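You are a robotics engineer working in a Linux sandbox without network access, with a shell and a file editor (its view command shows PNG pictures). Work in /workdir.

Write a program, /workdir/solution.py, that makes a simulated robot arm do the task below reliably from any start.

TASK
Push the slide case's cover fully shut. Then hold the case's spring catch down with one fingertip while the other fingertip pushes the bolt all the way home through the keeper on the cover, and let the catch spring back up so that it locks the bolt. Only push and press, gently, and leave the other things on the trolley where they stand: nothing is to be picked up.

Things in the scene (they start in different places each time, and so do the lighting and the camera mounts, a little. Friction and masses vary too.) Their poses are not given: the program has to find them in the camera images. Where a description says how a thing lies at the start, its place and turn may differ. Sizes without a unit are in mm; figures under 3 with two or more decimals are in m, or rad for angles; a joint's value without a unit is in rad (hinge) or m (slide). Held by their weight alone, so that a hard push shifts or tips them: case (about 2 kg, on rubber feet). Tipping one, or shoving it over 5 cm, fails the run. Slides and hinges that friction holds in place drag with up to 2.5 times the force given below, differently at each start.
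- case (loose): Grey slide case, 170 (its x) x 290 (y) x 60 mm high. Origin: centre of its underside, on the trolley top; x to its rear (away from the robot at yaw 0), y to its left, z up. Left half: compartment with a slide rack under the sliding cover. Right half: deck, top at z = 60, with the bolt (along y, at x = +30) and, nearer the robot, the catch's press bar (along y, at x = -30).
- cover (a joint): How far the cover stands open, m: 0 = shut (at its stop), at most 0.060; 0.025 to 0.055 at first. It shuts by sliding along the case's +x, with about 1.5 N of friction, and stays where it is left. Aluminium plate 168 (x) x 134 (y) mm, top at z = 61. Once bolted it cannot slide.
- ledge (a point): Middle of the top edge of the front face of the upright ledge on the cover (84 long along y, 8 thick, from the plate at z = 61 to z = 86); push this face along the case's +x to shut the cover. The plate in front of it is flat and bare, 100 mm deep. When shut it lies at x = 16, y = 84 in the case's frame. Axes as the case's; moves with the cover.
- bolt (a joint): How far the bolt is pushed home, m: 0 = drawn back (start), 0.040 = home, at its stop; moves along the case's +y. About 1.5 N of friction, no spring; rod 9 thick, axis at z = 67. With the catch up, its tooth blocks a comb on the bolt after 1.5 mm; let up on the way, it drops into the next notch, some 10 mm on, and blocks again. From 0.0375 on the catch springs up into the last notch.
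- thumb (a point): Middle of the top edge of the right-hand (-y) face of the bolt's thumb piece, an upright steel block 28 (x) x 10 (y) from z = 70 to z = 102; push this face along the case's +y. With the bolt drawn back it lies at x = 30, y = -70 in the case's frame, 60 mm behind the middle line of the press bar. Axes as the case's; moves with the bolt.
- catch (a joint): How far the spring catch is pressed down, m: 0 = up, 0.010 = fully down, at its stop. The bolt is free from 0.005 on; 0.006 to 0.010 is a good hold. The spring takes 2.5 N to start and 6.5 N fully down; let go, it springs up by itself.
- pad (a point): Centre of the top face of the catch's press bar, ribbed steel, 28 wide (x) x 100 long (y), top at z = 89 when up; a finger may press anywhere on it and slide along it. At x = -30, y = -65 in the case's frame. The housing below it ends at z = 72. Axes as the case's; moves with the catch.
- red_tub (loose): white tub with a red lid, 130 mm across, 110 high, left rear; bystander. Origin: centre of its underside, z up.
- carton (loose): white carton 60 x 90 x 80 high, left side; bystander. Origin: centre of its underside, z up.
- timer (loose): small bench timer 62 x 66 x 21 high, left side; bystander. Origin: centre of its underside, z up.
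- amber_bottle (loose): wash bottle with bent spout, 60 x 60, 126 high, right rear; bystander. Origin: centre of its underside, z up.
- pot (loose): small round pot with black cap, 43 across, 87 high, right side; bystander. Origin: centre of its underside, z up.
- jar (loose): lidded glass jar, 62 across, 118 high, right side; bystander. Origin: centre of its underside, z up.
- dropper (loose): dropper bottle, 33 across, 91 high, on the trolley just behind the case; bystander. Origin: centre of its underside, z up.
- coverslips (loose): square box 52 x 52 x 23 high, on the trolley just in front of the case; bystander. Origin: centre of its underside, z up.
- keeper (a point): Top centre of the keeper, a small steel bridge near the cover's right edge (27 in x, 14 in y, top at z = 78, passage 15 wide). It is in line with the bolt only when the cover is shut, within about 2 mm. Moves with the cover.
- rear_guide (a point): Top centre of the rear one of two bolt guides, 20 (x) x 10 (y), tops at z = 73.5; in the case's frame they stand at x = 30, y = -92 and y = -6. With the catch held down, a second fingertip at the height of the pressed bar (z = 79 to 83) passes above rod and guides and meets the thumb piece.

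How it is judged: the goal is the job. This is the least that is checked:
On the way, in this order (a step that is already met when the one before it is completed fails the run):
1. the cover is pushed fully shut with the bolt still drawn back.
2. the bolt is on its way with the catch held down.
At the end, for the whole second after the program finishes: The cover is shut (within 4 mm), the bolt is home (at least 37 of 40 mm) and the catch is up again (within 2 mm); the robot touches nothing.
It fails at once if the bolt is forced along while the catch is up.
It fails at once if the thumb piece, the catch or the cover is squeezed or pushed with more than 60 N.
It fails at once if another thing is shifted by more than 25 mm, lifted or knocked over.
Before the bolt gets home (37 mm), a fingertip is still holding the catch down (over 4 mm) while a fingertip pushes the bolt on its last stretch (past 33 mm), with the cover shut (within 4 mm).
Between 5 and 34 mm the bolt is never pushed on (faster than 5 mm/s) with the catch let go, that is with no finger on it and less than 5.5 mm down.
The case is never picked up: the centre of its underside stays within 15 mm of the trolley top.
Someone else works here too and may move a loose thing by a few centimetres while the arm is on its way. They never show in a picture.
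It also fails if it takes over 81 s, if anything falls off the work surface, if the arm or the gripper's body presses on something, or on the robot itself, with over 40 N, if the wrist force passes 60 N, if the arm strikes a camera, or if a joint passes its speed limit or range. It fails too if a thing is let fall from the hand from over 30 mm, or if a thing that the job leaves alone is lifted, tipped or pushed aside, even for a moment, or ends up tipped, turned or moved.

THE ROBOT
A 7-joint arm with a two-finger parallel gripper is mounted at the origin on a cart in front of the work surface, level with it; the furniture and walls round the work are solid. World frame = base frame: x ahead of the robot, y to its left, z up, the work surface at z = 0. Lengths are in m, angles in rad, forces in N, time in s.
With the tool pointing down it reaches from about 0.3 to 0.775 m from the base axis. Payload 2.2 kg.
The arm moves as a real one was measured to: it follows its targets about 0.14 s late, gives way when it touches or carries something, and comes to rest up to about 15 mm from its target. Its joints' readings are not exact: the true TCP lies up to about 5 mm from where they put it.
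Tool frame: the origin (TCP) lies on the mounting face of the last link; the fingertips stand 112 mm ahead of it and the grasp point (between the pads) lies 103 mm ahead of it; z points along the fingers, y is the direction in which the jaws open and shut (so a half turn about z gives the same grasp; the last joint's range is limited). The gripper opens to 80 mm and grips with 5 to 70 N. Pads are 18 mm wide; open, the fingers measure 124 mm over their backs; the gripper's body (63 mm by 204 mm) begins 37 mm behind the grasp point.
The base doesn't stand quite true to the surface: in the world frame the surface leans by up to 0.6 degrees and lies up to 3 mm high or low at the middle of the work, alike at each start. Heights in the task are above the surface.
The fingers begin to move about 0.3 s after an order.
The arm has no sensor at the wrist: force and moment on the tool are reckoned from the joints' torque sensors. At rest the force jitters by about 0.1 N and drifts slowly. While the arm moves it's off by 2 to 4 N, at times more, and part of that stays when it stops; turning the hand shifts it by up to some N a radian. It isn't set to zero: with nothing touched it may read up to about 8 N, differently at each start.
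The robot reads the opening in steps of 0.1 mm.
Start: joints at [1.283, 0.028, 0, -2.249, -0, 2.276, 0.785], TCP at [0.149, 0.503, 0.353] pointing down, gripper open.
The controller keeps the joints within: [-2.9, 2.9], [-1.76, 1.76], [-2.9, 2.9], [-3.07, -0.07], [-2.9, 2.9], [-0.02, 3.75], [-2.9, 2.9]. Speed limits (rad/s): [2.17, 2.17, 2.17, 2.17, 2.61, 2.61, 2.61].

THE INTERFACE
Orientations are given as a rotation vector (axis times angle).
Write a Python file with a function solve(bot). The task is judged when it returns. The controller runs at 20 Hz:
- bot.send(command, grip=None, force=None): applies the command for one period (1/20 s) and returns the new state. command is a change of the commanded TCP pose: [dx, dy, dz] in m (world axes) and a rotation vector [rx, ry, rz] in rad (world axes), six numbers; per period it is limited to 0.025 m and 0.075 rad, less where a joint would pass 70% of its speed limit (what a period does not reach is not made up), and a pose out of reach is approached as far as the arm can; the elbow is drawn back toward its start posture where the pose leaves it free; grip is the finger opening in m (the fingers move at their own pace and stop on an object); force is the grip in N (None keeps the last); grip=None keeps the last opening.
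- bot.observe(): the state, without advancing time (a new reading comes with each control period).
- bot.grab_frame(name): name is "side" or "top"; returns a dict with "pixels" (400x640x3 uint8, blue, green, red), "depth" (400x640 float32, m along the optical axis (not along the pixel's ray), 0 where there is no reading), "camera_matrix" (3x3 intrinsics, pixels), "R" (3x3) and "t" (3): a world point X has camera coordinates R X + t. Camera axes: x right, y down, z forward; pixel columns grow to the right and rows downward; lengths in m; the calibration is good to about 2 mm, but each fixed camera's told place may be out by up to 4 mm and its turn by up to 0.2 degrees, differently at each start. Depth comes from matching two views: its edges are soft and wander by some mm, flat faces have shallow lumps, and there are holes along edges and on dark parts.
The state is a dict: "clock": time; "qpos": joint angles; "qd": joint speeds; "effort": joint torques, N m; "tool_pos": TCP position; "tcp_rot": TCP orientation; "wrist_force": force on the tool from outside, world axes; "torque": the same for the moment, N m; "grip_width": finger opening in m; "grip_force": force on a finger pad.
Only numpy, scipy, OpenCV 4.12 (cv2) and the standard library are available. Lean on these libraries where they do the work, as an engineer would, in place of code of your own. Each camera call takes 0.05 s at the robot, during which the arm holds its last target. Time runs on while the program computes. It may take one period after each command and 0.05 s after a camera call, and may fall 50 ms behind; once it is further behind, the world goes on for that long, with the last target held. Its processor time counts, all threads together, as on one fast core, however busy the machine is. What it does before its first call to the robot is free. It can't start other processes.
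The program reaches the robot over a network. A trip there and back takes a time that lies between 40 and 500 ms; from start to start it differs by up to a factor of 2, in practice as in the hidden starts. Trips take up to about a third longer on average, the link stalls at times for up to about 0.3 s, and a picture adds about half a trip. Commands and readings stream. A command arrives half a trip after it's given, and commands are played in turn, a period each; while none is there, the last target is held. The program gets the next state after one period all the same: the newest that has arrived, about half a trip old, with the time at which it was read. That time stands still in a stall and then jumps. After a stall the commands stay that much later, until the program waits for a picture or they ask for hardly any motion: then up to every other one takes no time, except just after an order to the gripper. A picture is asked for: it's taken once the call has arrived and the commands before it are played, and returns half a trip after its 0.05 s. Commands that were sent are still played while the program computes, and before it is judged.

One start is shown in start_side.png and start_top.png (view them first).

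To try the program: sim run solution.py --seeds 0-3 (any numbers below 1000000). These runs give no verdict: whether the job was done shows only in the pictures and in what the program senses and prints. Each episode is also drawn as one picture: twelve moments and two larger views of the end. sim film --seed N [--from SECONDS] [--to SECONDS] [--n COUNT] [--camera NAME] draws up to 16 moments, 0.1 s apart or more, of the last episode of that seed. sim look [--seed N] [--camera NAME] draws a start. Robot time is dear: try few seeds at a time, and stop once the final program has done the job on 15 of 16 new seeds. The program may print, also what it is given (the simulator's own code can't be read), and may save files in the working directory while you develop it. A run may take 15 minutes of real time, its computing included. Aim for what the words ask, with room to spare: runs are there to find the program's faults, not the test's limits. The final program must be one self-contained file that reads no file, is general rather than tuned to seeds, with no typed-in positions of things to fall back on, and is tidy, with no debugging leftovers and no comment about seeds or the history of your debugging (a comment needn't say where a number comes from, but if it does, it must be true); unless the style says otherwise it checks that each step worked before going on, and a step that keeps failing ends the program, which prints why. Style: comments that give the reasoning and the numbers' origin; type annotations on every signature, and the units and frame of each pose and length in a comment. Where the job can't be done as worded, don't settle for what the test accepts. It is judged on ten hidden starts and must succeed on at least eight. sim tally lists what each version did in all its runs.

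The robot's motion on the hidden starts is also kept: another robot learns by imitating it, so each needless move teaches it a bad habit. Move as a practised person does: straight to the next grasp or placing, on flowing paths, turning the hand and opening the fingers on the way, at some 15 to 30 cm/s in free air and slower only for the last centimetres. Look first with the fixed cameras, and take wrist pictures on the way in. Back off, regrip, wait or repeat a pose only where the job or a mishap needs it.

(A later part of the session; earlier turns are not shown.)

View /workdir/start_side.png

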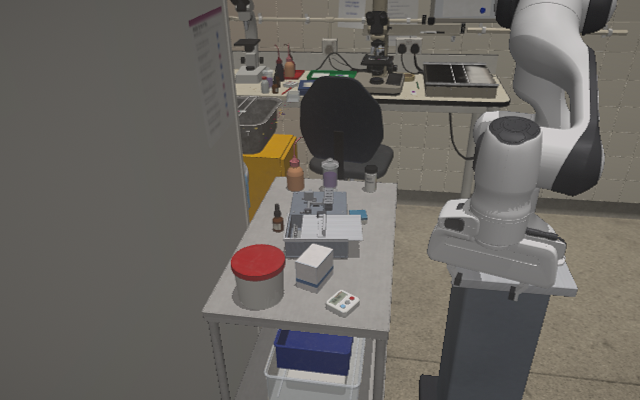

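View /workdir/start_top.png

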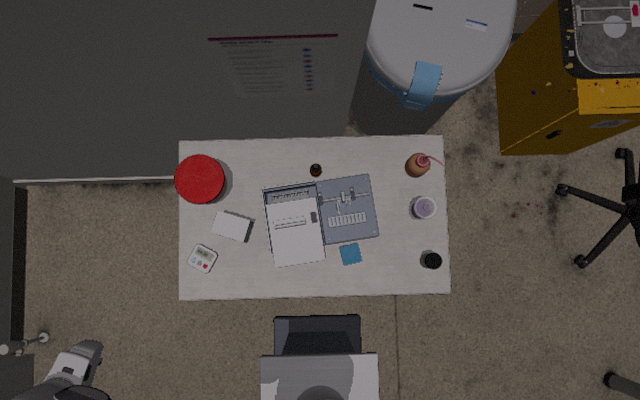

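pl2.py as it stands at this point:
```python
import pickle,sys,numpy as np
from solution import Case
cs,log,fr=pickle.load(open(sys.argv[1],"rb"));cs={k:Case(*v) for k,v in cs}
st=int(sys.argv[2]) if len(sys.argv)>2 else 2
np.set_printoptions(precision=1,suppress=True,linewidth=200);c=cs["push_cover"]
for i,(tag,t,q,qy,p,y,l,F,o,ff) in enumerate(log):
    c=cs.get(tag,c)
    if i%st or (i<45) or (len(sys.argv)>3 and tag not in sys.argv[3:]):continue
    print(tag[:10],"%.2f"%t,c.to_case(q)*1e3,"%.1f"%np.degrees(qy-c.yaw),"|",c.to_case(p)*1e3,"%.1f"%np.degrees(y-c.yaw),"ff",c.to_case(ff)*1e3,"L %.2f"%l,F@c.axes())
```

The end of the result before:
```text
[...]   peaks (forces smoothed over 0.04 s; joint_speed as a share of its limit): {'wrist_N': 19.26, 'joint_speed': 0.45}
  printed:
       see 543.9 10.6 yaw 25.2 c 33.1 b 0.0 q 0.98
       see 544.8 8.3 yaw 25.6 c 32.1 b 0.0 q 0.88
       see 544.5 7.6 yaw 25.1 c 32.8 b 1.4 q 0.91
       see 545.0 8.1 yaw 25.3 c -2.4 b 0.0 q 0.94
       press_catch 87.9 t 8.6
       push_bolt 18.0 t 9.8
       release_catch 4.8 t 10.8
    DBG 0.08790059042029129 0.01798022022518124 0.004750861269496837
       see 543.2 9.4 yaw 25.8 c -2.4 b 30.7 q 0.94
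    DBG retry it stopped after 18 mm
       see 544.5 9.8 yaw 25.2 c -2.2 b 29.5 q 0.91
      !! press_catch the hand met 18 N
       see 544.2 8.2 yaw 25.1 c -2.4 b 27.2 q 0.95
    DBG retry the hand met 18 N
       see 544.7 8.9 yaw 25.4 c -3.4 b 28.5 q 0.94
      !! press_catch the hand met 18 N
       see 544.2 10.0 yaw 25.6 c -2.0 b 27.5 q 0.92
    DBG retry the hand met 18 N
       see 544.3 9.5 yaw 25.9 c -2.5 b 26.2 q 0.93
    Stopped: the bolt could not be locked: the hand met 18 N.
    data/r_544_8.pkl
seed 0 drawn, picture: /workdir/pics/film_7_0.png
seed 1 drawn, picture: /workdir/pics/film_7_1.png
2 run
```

```bash
cd /workdir; python3 pl2.py data/r_492_-53.pkl 2; echo; python3 pl2.py data/r_544_8.pkl 2 | head -130
```

```text
start 2.92 [-101.1   72.6  122.7] 0.1 | [-126.5  102.7  135.4] -1.1 ff [-156.5  103.2  135.5] L 0.00 [-1.   0.5 -0.9]
start 3.02 [-99.7  70.  122. ] 0.2 | [-117.9   87.2  131.1] -0.7 ff [-147.9   87.6  131.2] L 0.00 [-1.2  0.  -1.3]
push_cover 3.35 [-99.1  70.1 119.2] 0.2 | [-104.9   68.6  123.2] -0.1 ff [-134.9   68.7  123.4] L 0.00 [-2.1  0.3  0.5]
push_cover 3.45 [-97.8  70.2 111.9] 0.2 | [-104.8   69.6  122.8] -0.0 ff [-134.8   69.6  123. ] L 0.00 [-2.7  0.2  0.4]
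push_cover 3.55 [-96.2  70.2 104.2] 0.2 | [-104.5   71.3  122.5] -0.0 ff [-134.5   71.3  122.7] L 0.00 [-3.2  0.9  0.5]
push_cover 3.65 [-94.6  70.3  96.6] 0.1 | [-103.7   72.5  120.3] -0.1 ff [-133.7   72.5  120.3] L 0.00 [-2.6  0.2 -0. ]
push_cover 3.75 [-92.8  70.4  89. ] 0.1 | [-103.1   72.8  115. ] -0.1 ff [-133.1   72.8  115. ] L 0.00 [-2.4  0.9 -0.8]
push_cover 3.85 [-90.7  70.5  81.5] 0.1 | [-102.4   72.6  107.7] -0.1 ff [-132.4   72.7  107.7] L 0.00 [-2.5 -0.5  0.9]
push_cover 3.95 [-87.4  70.5  74.4] 0.1 | [-101.2   72.4   99.5] -0.1 ff [-131.2   72.5   99.5] L 0.00 [-2.9  0.5  0.5]
push_cover 4.05 [-80.9  70.5  70.4] 0.1 | [-99.3  72.3  91.3] -0.1 ff [-129.3   72.4   91.4] L 0.00 [-2.6  1.7  0.1]
push_cover 4.15 [-73.2  70.5  69.5] 0.1 | [-96.5  72.2  83.6] -0.1 ff [-126.5   72.2   83.7] L 0.00 [-2.2  1.6  0.3]
push_cover 4.25 [-65.3  70.5  69.5] 0.1 | [-92.1  71.8  77.4] -0.0 ff [-122.1   71.8   77.5] L 0.00 [-1.2  0.5  0.1]
push_cover 4.35 [-57.5  70.5  69.5] 0.0 | [-85.1  71.2  73.7] 0.0 ff [-115.1   71.2   73.8] L 0.00 [-3.2 -0.2 -2.3]
push_cover 4.45 [-49.7  70.5  69.5] 0.0 | [-76.2  70.5  72.5] -0.0 ff [-106.2   70.5   72.5] L 6.50 [-6.3  0.8  1.1]
push_cover 4.55 [-41.9  70.5  69.5] 0.0 | [-69.3  70.7  72.3] -0.0 ff [-99.3  70.7  72.2] L 3.69 [-5.7  0.5  1.7]
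push_cover 4.65 [-34.1  70.5  69.5] 0.0 | [-63.7  70.9  72.4] -0.1 ff [-93.7  70.9  72.3] L 3.60 [-6.8  0.3  0.4]
push_cover 4.75 [-26.3  70.5  69.5] 0.0 | [-57.5  71.   72.5] -0.1 ff [-87.5  71.1  72.4] L 3.59 [-6.3  0.3  0.2]
push_cover 4.85 [-19.7  70.5  69.5] 0.0 | [-50.5  71.2  72.5] -0.2 ff [-80.5  71.3  72.5] L 3.63 [-6.2  0.2  0. ]
push_cover 4.95 [-17.8  70.5  69.5] 0.0 | [-42.9  71.4  72.5] -0.3 ff [-72.9  71.6  72.5] L 3.66 [-6.3  1.2 -0.7]
push_cover 5.05 [-16.6  70.5  69.4] 0.0 | [-35.4  71.6  72.4] -0.4 ff [-65.4  71.8  72.4] L 3.72 [-5.7  0.7  1.1]
push_cover 5.15 [-15.4  70.5  69.3] 0.0 | [-29.6  71.8  72.3] -0.4 ff [-59.6  72.   72.2] L 3.78 [-6.3  0.1  1.9]
push_cover 5.25 [-14.2  70.5  69.3] 0.0 | [-26.7  71.9  72.1] -0.5 ff [-56.7  72.2  72. ] L 10.83 [-12.   -0.9   9. ]
free 5.35 [-14.3  70.5  69.5] -0.2 | [-26.7  72.   72.1] -0.6 ff [-56.7  72.3  72.1] L 13.01 [-13.7  -0.2  11.8]

start 2.96 [-82.4  76.9 123.5] -0.4 | [-97.3 130.8 140.2] -3.9 ff [-127.2  132.8  140.1] L 0.00 [1.6 1.8 0.8]
start 3.06 [-81.8  71.9 122.3] 0.0 | [-94.6 108.6 135.3] -2.6 ff [-124.6  110.   135.2] L 0.00 [2.9 2.2 1.2]
push_cover 3.45 [-81.5  70.5 121.1] 0.1 | [-88.   70.2 123.2] -0.3 ff [-118.    70.3  123.5] L 0.00 [1.9 2.8 0.9]
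push_cover 3.55 [-80.5  70.4 115.6] 0.1 | [-87.2  71.1 122.8] -0.2 ff [-117.2   71.2  123.1] L 0.00 [3.4 2.8 0.1]
push_cover 3.65 [-79.1  70.3 107.7] 0.1 | [-86.8  72.2 122.8] -0.1 ff [-116.8   72.2  123.1] L 0.00 [ 2.8  2.3 -0.1]
push_cover 3.75 [-77.6  70.3 100. ] 0.0 | [-86.   73.2 122.4] -0.1 ff [-116.    73.2  122.6] L 0.00 [ 3.2  2.5 -0.5]
push_cover 3.85 [-75.9  70.2  92.2] 0.0 | [-85.   74.  119.7] -0.1 ff [-115.    74.   119.8] L 0.00 [2.9 2.9 0.1]
push_cover 3.95 [-74.   70.1  84.5] 0.0 | [-84.4  74.3 113.9] -0.1 ff [-114.4   74.3  113.9] L 0.00 [2.8 2.2 1.7]
push_cover 4.05 [-71.4  70.1  77.1] 0.0 | [-83.9  74.2 106.1] -0.1 ff [-113.9   74.3  106.1] L 0.00 [2.  2.7 0.6]
push_cover 4.15 [-65.6  70.1  71.8] 0.0 | [-82.7  74.   97.6] -0.1 ff [-112.7   74.1   97.7] L 0.00 [2.6 2.3 0.4]
push_cover 4.25 [-57.9  70.1  70.3] 0.0 | [-80.7  73.8  89.3] -0.1 ff [-110.7   73.9   89.4] L 0.00 [1.8 1.9 0.3]
push_cover 4.35 [-50.   70.1  70.2] 0.0 | [-77.7  73.6  81.7] -0.1 ff [-107.7   73.7   81.9] L 0.00 [ 0.7  3.5 -0.3]
push_cover 4.44 [-42.   70.1  70.2] 0.0 | [-73.2  73.3  76.5] -0.0 ff [-103.2   73.3   76.8] L 0.00 [ 1.   1.5 -0.6]
push_cover 4.55 [-34.1  70.1  70.2] 0.0 | [-65.1  72.5  73.5] 0.2 ff [-95.1  72.4  73.7] L 0.00 [ 1.9  2.3 -0.7]
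push_cover 4.65 [-26.2  70.1  70.2] 0.0 | [-56.2  71.6  72.8] 0.5 ff [-86.2  71.3  72.9] L 3.61 [-2.5  2.6  1.4]
push_cover 4.75 [-19.5  70.1  70.2] 0.0 | [-49.8  71.5  72.7] 0.7 ff [-79.7  71.1  72.7] L 3.40 [-1.1  2.5  1.3]
push_cover 4.85 [-17.5  70.1  70.2] 0.0 | [-44.1  71.4  72.8] 0.9 ff [-74.1  70.9  72.8] L 3.45 [-1.2  1.5  2.2]
push_cover 4.95 [-16.3  70.1  70. ] 0.0 | [-37.9  71.3  72.8] 1.0 ff [-67.9  70.8  72.8] L 3.52 [-1.7  1.2  1.1]
push_cover 5.05 [-15.1  70.1  69.9] 0.0 | [-31.8  71.3  72.7] 1.0 ff [-61.8  70.8  72.7] L 3.63 [-1.2  2.2  2.6]
push_cover 5.15 [-13.9  70.1  69.7] 0.0 | [-27.4  71.4  72.6] 0.9 ff [-57.4  70.9  72.5] L 3.64 [-0.4  2.6  3.7]
push_cover 5.25 [-12.7  70.1  69.6] 0.0 | [-24.9  71.4  72.5] 0.8 ff [-54.9  71.   72.4] L 3.60 [-0.6  3.2  3.4]
push_cover 5.35 [-11.5  70.1  69.5] 0.0 | [-23.5  71.5  72.5] 0.7 ff [-53.5  71.2  72.3] L 3.58 [-0.8  2.8  3.4]
push_cover 5.45 [-10.3  70.1  69.4] 0.0 | [-22.4  71.7  72.4] 0.6 ff [-52.4  71.3  72.2] L 3.57 [-1.6  2.2  3.7]
push_cover 5.55 [-9.1 70.1 69.4] 0.0 | [-22.2  71.7  72.4] 0.5 ff [-52.2  71.5  72.2] L 7.21 [-4.2  3.   6.6]
free 5.65 [-11.8  70.   70.4] -0.6 | [-22.1  71.8  72.4] 0.5 ff [-52.1  71.5  72.3] L 9.19 [-6.3  3.6  8.3]
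free 5.75 [-19.   69.   75.1] -2.2 | [-22.1  71.8  72.4] 0.5 ff [-52.1  71.5  72.3] L 11.07 [-7.5  3.8 10.3]
free 5.85 [-25.8  65.1  87.1] -4.7 | [-22.1  71.8  72.4] 0.3 ff [-52.1  71.7  72.3] L 11.79 [-8.2  4.6 11.8]
free 5.95 [-27.2  57.5 105.6] -7.8 | [-22.2  72.2  72.5] -0.4 ff [-52.2  72.4  72.6] L 7.31 [-4.9  6.4  6.9]
free 6.05 [-23.1  42.2 119.8] -11.3 | [-22.6  72.2  73.1] -1.9 ff [-52.6  73.2  73.2] L 1.25 [0.5 3.3 0.3]
free 6.15 [-15.7  22.7 124.9] -15.1 | [-22.6  68.2  77.5] -4.3 ff [-52.6  70.5  77.5] L 0.00 [ 1.6  3.6 -1.7]
free 6.25 [ -7.9   2.5 125.1] -19.0 | [-22.1  59.   89.5] -7.4 ff [-51.8  62.9  89.5] L 0.00 [ 1.6  3.7 -0.9]
free 6.35 [ -2.6 -18.4 124.3] -22.7 | [-19.   44.4 105.7] -10.9 ff [-48.5  50.1 105.5] L 0.00 [ 0.6  2.2 -0.5]
free 6.45 [  0.5 -39.6 123.1] -26.1 | [-14.4  25.3 118.9] -14.5 ff [-43.5  32.8 118.6] L 0.00 [3.  1.9 0.6]
free 6.55 [  1.8 -56.9 121.8] -28.9 | [-11.    4.8 127.2] -18.2 ff [-39.5  14.1 126.8] L 0.00 [3.4 2.8 0.6]
free 6.65 [  2.2 -68.4 120.8] -30.9 | [ -8.7 -16.2 130.8] -21.6 ff [-36.6  -5.2 130.3] L 0.00 [2.6 2.5 1.4]
free 6.75 [  2.2 -73.8 120.3] -32.1 | [ -7.2 -36.9 130.1] -24.7 ff [-34.4 -24.3 129.7] L 0.00 [1.3 0.8 0.5]
press_catc 7.15 [  1.2 -75.9 119.6] -32.5 | [ -4.8 -78.1 118.4] -31.0 ff [-30.5 -62.7 118.2] L 0.00 [0.8 0.3 0.5]
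press_catc 7.25 [  1.4 -75.1 114.1] -32.4 | [ -3.9 -77.8 118.3] -31.1 ff [-29.6 -62.3 118.1] L 0.00 [-0.   0.7  0.5]
press_catc 7.34 [  1.6 -74.5 104.6] -32.4 | [ -3.4 -77.4 118.5] -31.2 ff [-29.1 -61.9 118.3] L 0.00 [0.2 0.5 0.8]
press_catc 7.45 [  1.7 -74.3  96.4] -32.3 | [ -2.9 -76.3 118. ] -31.2 ff [-28.6 -60.7 117.8] L 0.00 [-0.3  0.4  0.9]
press_catc 7.55 [  1.7 -74.3  92.8] -32.3 | [ -3.  -74.1 115. ] -31.1 ff [-28.7 -58.6 114.9] L 0.00 [0.3 0.5 1.5]
press_catc 7.65 [  1.7 -74.3  89.8] -32.3 | [ -3.6 -72.2 108.5] -31.0 ff [-29.3 -56.8 108.6] L 0.00 [ 1.7 -0.4  1.2]
press_catc 7.75 [  1.7 -74.3  86.8] -32.3 | [ -4.3 -71.5 100.5] -31.0 ff [-30.  -56.1 100.8] L 0.00 [ 2.1 -0.3  2. ]
press_catc 7.85 [  1.7 -74.3  83.8] -32.3 | [ -5.  -71.4  93.7] -31.1 ff [-30.7 -55.9  94. ] L 0.00 [1.6 0.8 1.1]
press_catc 7.95 [  1.7 -74.3  80.8] -32.3 | [ -5.1 -71.5  89.1] -31.1 ff [-30.8 -56.   89.5] L 0.00 [ 1.5 -0.7  1.3]
press_catc 8.05 [  1.7 -74.3  78.3] -32.3 | [ -5.  -71.6  86.6] -31.2 ff [-30.6 -56.1  87. ] L 2.60 [0.6 0.  4.1]
press_catc 8.14 [  1.7 -74.3  76.6] -32.3 | [ -5.  -71.6  86. ] -31.2 ff [-30.6 -56.1  86.4] L 2.81 [0.6 0.4 4.9]
press_catc 8.25 [  1.7 -74.3  75. ] -32.3 | [ -5.  -71.7  85.5] -31.3 ff [-30.6 -56.1  85.8] L 3.03 [0.1 0.8 5. ]
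press_catc 8.35 [  1.7 -74.3  73.4] -32.3 | [ -5.  -71.7  84.5] -31.4 ff [-30.6 -56.1  84.8] L 3.45 [-0.5  0.1  5.4]
press_catc 8.45 [  1.7 -74.3  72.2] -32.3 | [ -5.  -71.7  83.2] -31.4 ff [-30.6 -56.1  83.5] L 3.97 [-0.5  0.6  5.3]
press_catc 8.55 [  1.7 -74.3  71.2] -32.3 | [ -5.  -71.7  82. ] -31.5 ff [-30.6 -56.   82.3] L 4.44 [-0.9  0.8  6.5]
push_bolt 8.65 [  2.  -73.2  70.6] -31.8 | [ -4.8 -70.9  81. ] -31.5 ff [-30.4 -55.2  81.3] L 4.81 [-1.2  0.7  6.6]
push_bolt 8.75 [  2.6 -72.1  70.4] -29.4 | [ -4.8 -70.9  80.4] -31.6 ff [-30.4 -55.2  80.6] L 5.09 [-1.2  0.8  6.9]
push_bolt 8.85 [  3.6 -70.2  70.3] -25.3 | [ -4.8 -70.9  79.9] -31.6 ff [-30.4 -55.2  80.1] L 5.29 [-1.4  1.   7.2]
push_bolt 8.95 [  4.5 -68.2  70.3] -21.0 | [ -4.6 -70.6  79.6] -31.0 ff [-30.3 -55.2  79.9] L 5.40 [-2.1  0.5  6.9]
push_bolt 9.05 [  5.2 -66.1  70.3] -16.7 | [ -4.  -69.6  79.3] -29.1 ff [-30.2 -55.1  79.6] L 5.51 [-1.  -0.1  6.5]
push_bolt 9.15 [  5.8 -63.9  70.5] -12.4 | [ -3.  -67.9  78.9] -25.7 ff [-30.  -54.9  79.2] L 5.66 [-1.4 -1.4  7.3]
push_bolt 9.25 [  6.2 -61.7  70.6] -8.1 | [ -2.  -66.1  78.6] -21.9 ff [-29.9 -54.9  78.9] L 7.99 [-1.4  0.6  7.5]
push_bolt 9.35 [  6.4 -59.4  70.9] -3.8 | [ -1.2 -64.4  78.3] -17.9 ff [-29.7 -55.1  78.6] L 8.13 [-1.9  1.6  7.8]
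push_bolt 9.45 [  6.5 -57.2  71.2] 0.5 | [ -0.3 -62.6  78. ] -13.8 ff [-29.5 -55.5  78.4] L 8.23 [-2.8  0.4  7.4]
push_bolt 9.55 [  6.4 -54.9  71.6] 4.8 | [  0.5 -60.9  77.9] -9.5 ff [-29.  -55.9  78.2] L 8.29 [-2.7  2.1  7.6]
push_bolt 9.65 [  6.1 -52.7  72. ] 9.1 | [  1.4 -59.3  77.8] -5.3 ff [-28.5 -56.5  78.1] L 9.54 [-3.4  2.1  9.5]
push_bolt 9.75 [  5.7 -50.7  72.4] 13.0 | [  2.1 -57.6  77.6] -1.1 ff [-27.9 -57.1  78. ] L 12.55 [-5.6  4.1 13.2]
release_ca 9.85 [  6.  -52.1  72.4] 10.1 | [  2.8 -55.9  77.7] 3.1 ff [-27.2 -57.5  78. ] L 12.31 [-5.3  3.  10.7]
release_ca 9.95 [  6.3 -53.6  72.4] 7.3 | [  3.5 -54.2  77.7] 7.2 ff [-26.3 -58.   78. ] L 12.84 [-4.5  2.6  9.8]
release_ca 10.05 [  6.3 -54.4  74.1] 5.9 | [  3.7 -53.7  77.7] 8.5 ff [-25.9 -58.2  78. ] L 13.00 [-4.1  3.6  9.8]
release_ca 10.15 [  6.3 -54.4  77.6] 5.9 | [  3.7 -53.8  77.7] 8.3 ff [-26.  -58.1  78. ] L 11.20 [-4.6  2.5 10.4]
release_ca 10.25 [  6.3 -54.4  81.1] 5.9 | [  3.5 -54.2  77.8] 7.4 ff [-26.2 -58.   78.1] L 7.58 [-1.1  1.1  6.7]
release_ca 10.35 [  6.3 -54.4  84.6] 5.9 | [  3.6 -54.4  78. ] 7.0 ff [-26.2 -58.   78.2] L 6.08 [-0.4  0.7  5.5]
release_ca 10.45 [  6.3 -54.4  88.1] 5.9 | [  3.8 -54.5  78.7] 6.9 ff [-25.9 -58.1  78.9] L 5.80 [-1.5  2.5  5.6]
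release_ca 10.55 [  6.3 -54.4  91.6] 5.9 | [  4.3 -54.8  79.9] 6.7 ff [-25.5 -58.3  80.1] L 5.32 [-0.9  3.6  4.7]
release_ca 10.65 [  6.3 -54.4  95.1] 5.9 | [  5.  -55.3  81.9] 6.7 ff [-24.7 -58.7  82. ] L 4.56 [-0.1  3.7  3.7]
release_ca 10.75 [  6.3 -54.4  98.6] 5.9 | [  5.8 -55.7  84.2] 6.7 ff [-24.  -59.2  84.2] L 0.00 [ 3.1  1.2 -0.6]
free 10.85 [  7.2 -54.3 105. ] 5.9 | [  6.2 -56.   85.4] 6.7 ff [-23.6 -59.5  85.4] L 0.00 [ 3.5  1.5 -0.6]
free 10.95 [  8.8 -54.3 117.4] 5.9 | [  6.7 -56.3  86.7] 6.7 ff [-23.1 -59.8  86.7] L 0.00 [ 3.3  1.7 -1.1]
free 11.05 [ 10.7 -54.2 131.4] 5.9 | [  7.4 -56.7  89.3] 6.7 ff [-22.4 -60.2  89.2] L 0.00 [ 3.9  2.1 -1.3]
free 11.15 [ 11.9 -54.1 140.3] 5.9 | [  8.2 -57.3  94.9] 6.7 ff [-21.6 -60.8  94.8] L 0.00 [ 3.1  1.2 -2.2]
free 11.25 [ 12.3 -54.1 143.3] 5.9 | [  9.8 -58.1 105.4] 6.7 ff [-20.  -61.6 105.3] L 0.00 [ 2.   1.3 -1.8]
free 11.65 [ 11.5 -54.4 140.8] 4.8 | [ 13.9 -58.4 139.2] 6.9 ff [-15.9 -62.  139. ] L 0.00 [ 3.5  1.4 -0.7]
free 11.75 [  9.1 -55.1 133.3] 2.5 | [ 13.7 -58.3 139.1] 6.9 ff [-16.1 -61.9 139. ] L 0.00 [ 3.3  1.6 -1. ]
free 11.85 [  6.7 -55.9 125.8] 0.3 | [ 13.7 -58.3 139.1] 6.6 ff [-16.1 -61.8 139. ] L 0.00 [ 2.8  0.8 -0.6]
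free 11.95 [  5.9 -56.1 123.3] -0.8 | [ 12.7 -57.9 138.2] 5.4 ff [-17.1 -60.7 138.1] L 0.00 [3.4 0.8 0.1]
press_catc 12.34 [  4.9 -56.9 120.4] -0.9 | [  4.1 -59.1 123.1] 0.7 ff [-25.9 -59.5 123.4] L 0.00 [2.7 1.5 1.2]
press_catc 12.44 [  3.  -56.9 111.9] -1.1 | [  4.1 -59.  122.8] 0.6 ff [-25.9 -59.3 123.1] L 0.00 [2.3 1.4 2. ]
press_catc 12.54 [  1.7 -56.8 102. ] -1.2 | [  4.2 -59.  122.7] 0.5 ff [-25.8 -59.3 123.1] L 0.00 [2.4 1.7 2.1]
press_catc 12.64 [  1.3 -56.8  93.4] -1.3 | [  3.9 -59.  121. ] 0.4 ff [-26.1 -59.2 121.4] L 0.00 [2.6 2.6 3. ]
press_catc 12.74 [  1.3 -56.8  89.6] -1.4 | [  2.4 -58.7 115.3] 0.3 ff [-27.6 -58.9 115.6] L 0.00 [2.2 2.2 2.8]
press_catc 12.84 [  1.3 -56.8  86.6] -1.4 | [  0.7 -58.3 106.1] 0.2 ff [-29.3 -58.4 106.4] L 0.00 [3.2 1.4 1.1]
press_catc 12.94 [  1.3 -56.8  83.6] -1.4 | [ -0.5 -58.   96.5] 0.1 ff [-30.5 -58.   96.8] L 0.00 [3.2 2.  0.6]
press_catc 13.04 [  1.3 -56.8  80.6] -1.4 | [ -1.1 -57.7  89.3] 0.0 ff [-31.1 -57.7  89.7] L 0.00 [2.6 1.  1.2]
press_catc 13.14 [  1.3 -56.8  77.6] -1.4 | [ -1.4 -57.4  85. ] 0.0 ff [-31.4 -57.5  85.4] L 0.00 [2.3 1.2 0.9]
press_catc 13.24 [  1.3 -56.8  74.6] -1.4 | [ -1.4 -57.4  82.9] 0.0 ff [-31.4 -57.4  83.2] L 4.14 [1.2 2.2 4.9]
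press_catc 13.34 [  1.3 -56.8  72.7] -1.4 | [ -1.4 -57.4  82.8] -0.0 ff [-31.4 -57.4  83.1] L 4.15 [1.2 2.6 5.6]
press_catc 13.44 [  1.3 -56.8  70.7] -1.4 | [ -1.4 -57.4  82.7] -0.0 ff [-31.4 -57.4  83.1] L 4.17 [0.9 2.5 5.8]
press_catc 13.54 [  1.3 -56.8  68.8] -1.4 | [ -1.4 -57.4  82.3] -0.0 ff [-31.4 -57.4  82.6] L 4.35 [1.2 2.5 6.2]
press_catc 13.64 [  1.3 -56.8  67. ] -1.4 | [ -1.4 -57.4  81.2] -0.0 ff [-31.4 -57.4  81.5] L 4.80 [0.9 2.3 6. ]
press_catc 13.74 [  1.3 -56.8  65.5] -1.4 | [ -1.4 -57.4  79.8] -0.1 ff [-31.4 -57.4  80.1] L 5.38 [1.2 2.8 6.4]
press_catc 13.84 [  1.3 -56.8  64.2] -1.4 | [ -1.4 -57.4  78.4] -0.1 ff [-31.4 -57.4  78.7] L 5.93 [1.4 2.9 6.1]
press_catc 13.93 [  1.3 -56.8  63.2] -1.4 | [ -1.4 -57.5  77.7] -0.1 ff [-31.4 -57.5  77.9] L 9.70 [-0.2  4.9  9.8]
press_catc 14.04 [  1.3 -56.8  62.3] -1.4 | [ -1.4 -57.5  77.7] -0.1 ff [-31.4 -57.5  77.9] L 9.95 [-0.1  4.2 10.2]
press_catc 14.14 [  1.3 -56.8  61.4] -1.4 | [ -1.4 -57.5  77.7] -0.1 ff [-31.4 -57.5  77.9] L 10.08 [-0.3  4.2 10.2]
press_catc 14.24 [  1.3 -56.8  60.5] -1.4 | [ -1.4 -57.5  77.7] -0.1 ff [-31.4 -57.5  77.9] L 10.10 [-0.1  4.3 10.1]
press_catc 14.34 [  1.3 -56.8  59.6] -1.4 | [ -1.4 -57.5  77.7] -0.1 ff [-31.4 -57.4  77.9] L 10.10 [-0.2  4.2 10.2]
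press_catc 14.44 [  1.3 -56.8  58.7] -1.4 | [ -1.4 -57.5  77.7] -0.1 ff [-31.4 -57.5  77.9] L 10.26 [-0.3  4.1 10.1]
press_catc 14.54 [  1.3 -56.8  57.8] -1.4 | [ -1.4 -57.5  77.6] -0.1 ff [-31.4 -57.4  77.9] L 10.86 [-0.3  4.2 11. ]
press_catc 14.64 [  1.3 -56.8  56.9] -1.4 | [ -1.4 -57.5  77.6] -0.1 ff [-31.4 -57.5  77.9] L 11.43 [-0.5  4.4 11.6]
press_catc 14.74 [  1.3 -56.8  56. ] -1.4 | [ -1.4 -57.5  77.6] -0.1 ff [-31.4 -57.5  77.8] L 12.00 [-0.8  4.4 12.2]
press_catc 14.84 [  1.3 -56.8  55.1] -1.4 | [ -1.4 -57.5  77.5] -0.1 ff [-31.4 -57.5  77.8] L 12.57 [-0.8  4.5 12.8]
press_catc 14.94 [  1.3 -56.8  54.2] -1.4 | [ -1.4 -57.5  77.5] -0.1 ff [-31.4 -57.5  77.8] L 13.13 [-1.1  4.8 13.2]
press_catc 15.04 [  1.3 -56.8  53.3] -1.4 | [ -1.4 -57.6  77.5] -0.1 ff [-31.4 -57.5  77.8] L 13.69 [-1.1  4.7 13.8]
press_catc 15.14 [  1.3 -56.8  52.4] -1.4 | [ -1.4 -57.6  77.5] -0.1 ff [-31.4 -57.5  77.7] L 14.25 [-1.4  4.7 14.4]
press_catc 15.24 [  1.3 -56.8  51.6] -1.4 | [ -1.4 -57.6  77.4] -0.1 ff [-31.4 -57.5  77.7] L 14.80 [-1.5  4.9 14.8]
press_catc 15.34 [  1.3 -56.8  50.7] -1.4 | [ -1.4 -57.6  77.4] -0.1 ff [-31.4 -57.5  77.7] L 15.35 [-1.7  4.9 15.2]
press_catc 15.44 [  1.3 -56.8  49.9] -1.4 | [ -1.4 -57.6  77.4] -0.1 ff [-31.4 -57.5  77.7] L 15.89 [-1.8  4.9 16.1]
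press_catc 15.54 [  1.3 -56.8  49. ] -1.4 | [ -1.4 -57.6  77.4] -0.1 ff [-31.4 -57.5  77.6] L 16.43 [-2.1  5.  16.4]
press_catc 15.64 [  1.3 -56.8  48.2] -1.4 | [ -1.4 -57.6  77.3] -0.2 ff [-31.4 -57.5  77.6] L 16.97 [-2.4  5.1 16.9]
free 15.74 [  1.2 -56.8  50.1] -1.4 | [ -1.4 -57.6  77.3] -0.2 ff [-31.4 -57.5  77.6] L 17.51 [-2.5  5.3 17.4]
free 15.84 [  1.1 -56.7  59. ] -1.4 | [ -1.4 -57.6  77.3] -0.2 ff [-31.4 -57.5  77.6] L 18.04 [-2.8  5.3 17.9]
free 15.94 [  0.9 -56.5  72.7] -1.4 | [ -1.4 -57.6  77.3] -0.2 ff [-31.4 -57.5  77.5] L 18.23 [-2.9  5.4 18.2]
free 16.04 [  0.7 -56.3  87. ] -1.4 | [ -1.3 -57.6  77.3] -0.2 ff [-31.3 -57.5  77.6] L 17.35 [-3.1  5.7 17. ]
free 16.14 [  0.4 -56.1 101.4] -1.4 | [ -1.2 -57.7  77.8] -0.2 ff [-31.2 -57.6  78. ] L 9.76 [-3.3  5.8  9.5]
free 16.24 [  0.2 -56.  115.8] -1.4 | [ -1.2 -57.7  78.7] -0.2 ff [-31.2 -57.6  78.9] L 5.77 [-1.8  5.2  5.2]
free 16.34 [  0.  -55.8 129.1] -1.4 | [ -1.  -57.8  83.3] -0.2 ff [-31.  -57.7  83.6] L 2.48 [0.  3.1 0.8]
free 16.44 [ -0.1 -55.7 137.4] -1.4 | [  0.9 -59.   92.5] -0.2 ff [-29.1 -58.9  92.5] L 0.00 [ 2.3  2.  -0.7]
free 16.54 [ -0.2 -55.6 140.1] -1.4 | [  2.  -59.8 104.5] -0.2 ff [-28.  -59.7 104.5] L 0.00 [ 2.6  2.7 -0.1]
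free 16.93 [ -0.1 -56.2 137.6] -1.9 | [  2.9 -60.7 136.3] -0.2 ff [-27.1 -60.5 136.1] L 0.00 [ 2.6  1.8 -0.6]
free 17.03 [ -0.  -57.8 130.1] -3.1 | [  2.7 -60.5 136.2] -0.2 ff [-27.3 -60.4 136. ] L 0.00 [ 2.2  1.6 -0.3]
free 17.13 [  0.1 -59.3 122.6] -4.3 | [  2.6 -60.5 136.1] -0.3 ff [-27.4 -60.3 136. ] L 0.00 [ 2.1  2.  -0. ]
free 17.23 [  0.1 -59.9 120.1] -4.8 | [  1.8 -60.2 135.2] -0.9 ff [-28.2 -59.7 135.2] L 0.00 [2.8 2.5 0.7]
press_catc 17.62 [  0.6 -59.9 117.6] -4.8 | [ -3.1 -61.1 119.7] -3.4 ff [-33.  -59.3 120. ] L 0.00 [2.7 2.1 0.5]
Exception ignored on flushing sys.stdout:
BrokenPipeError: [Errno 32] Broken pipe
```

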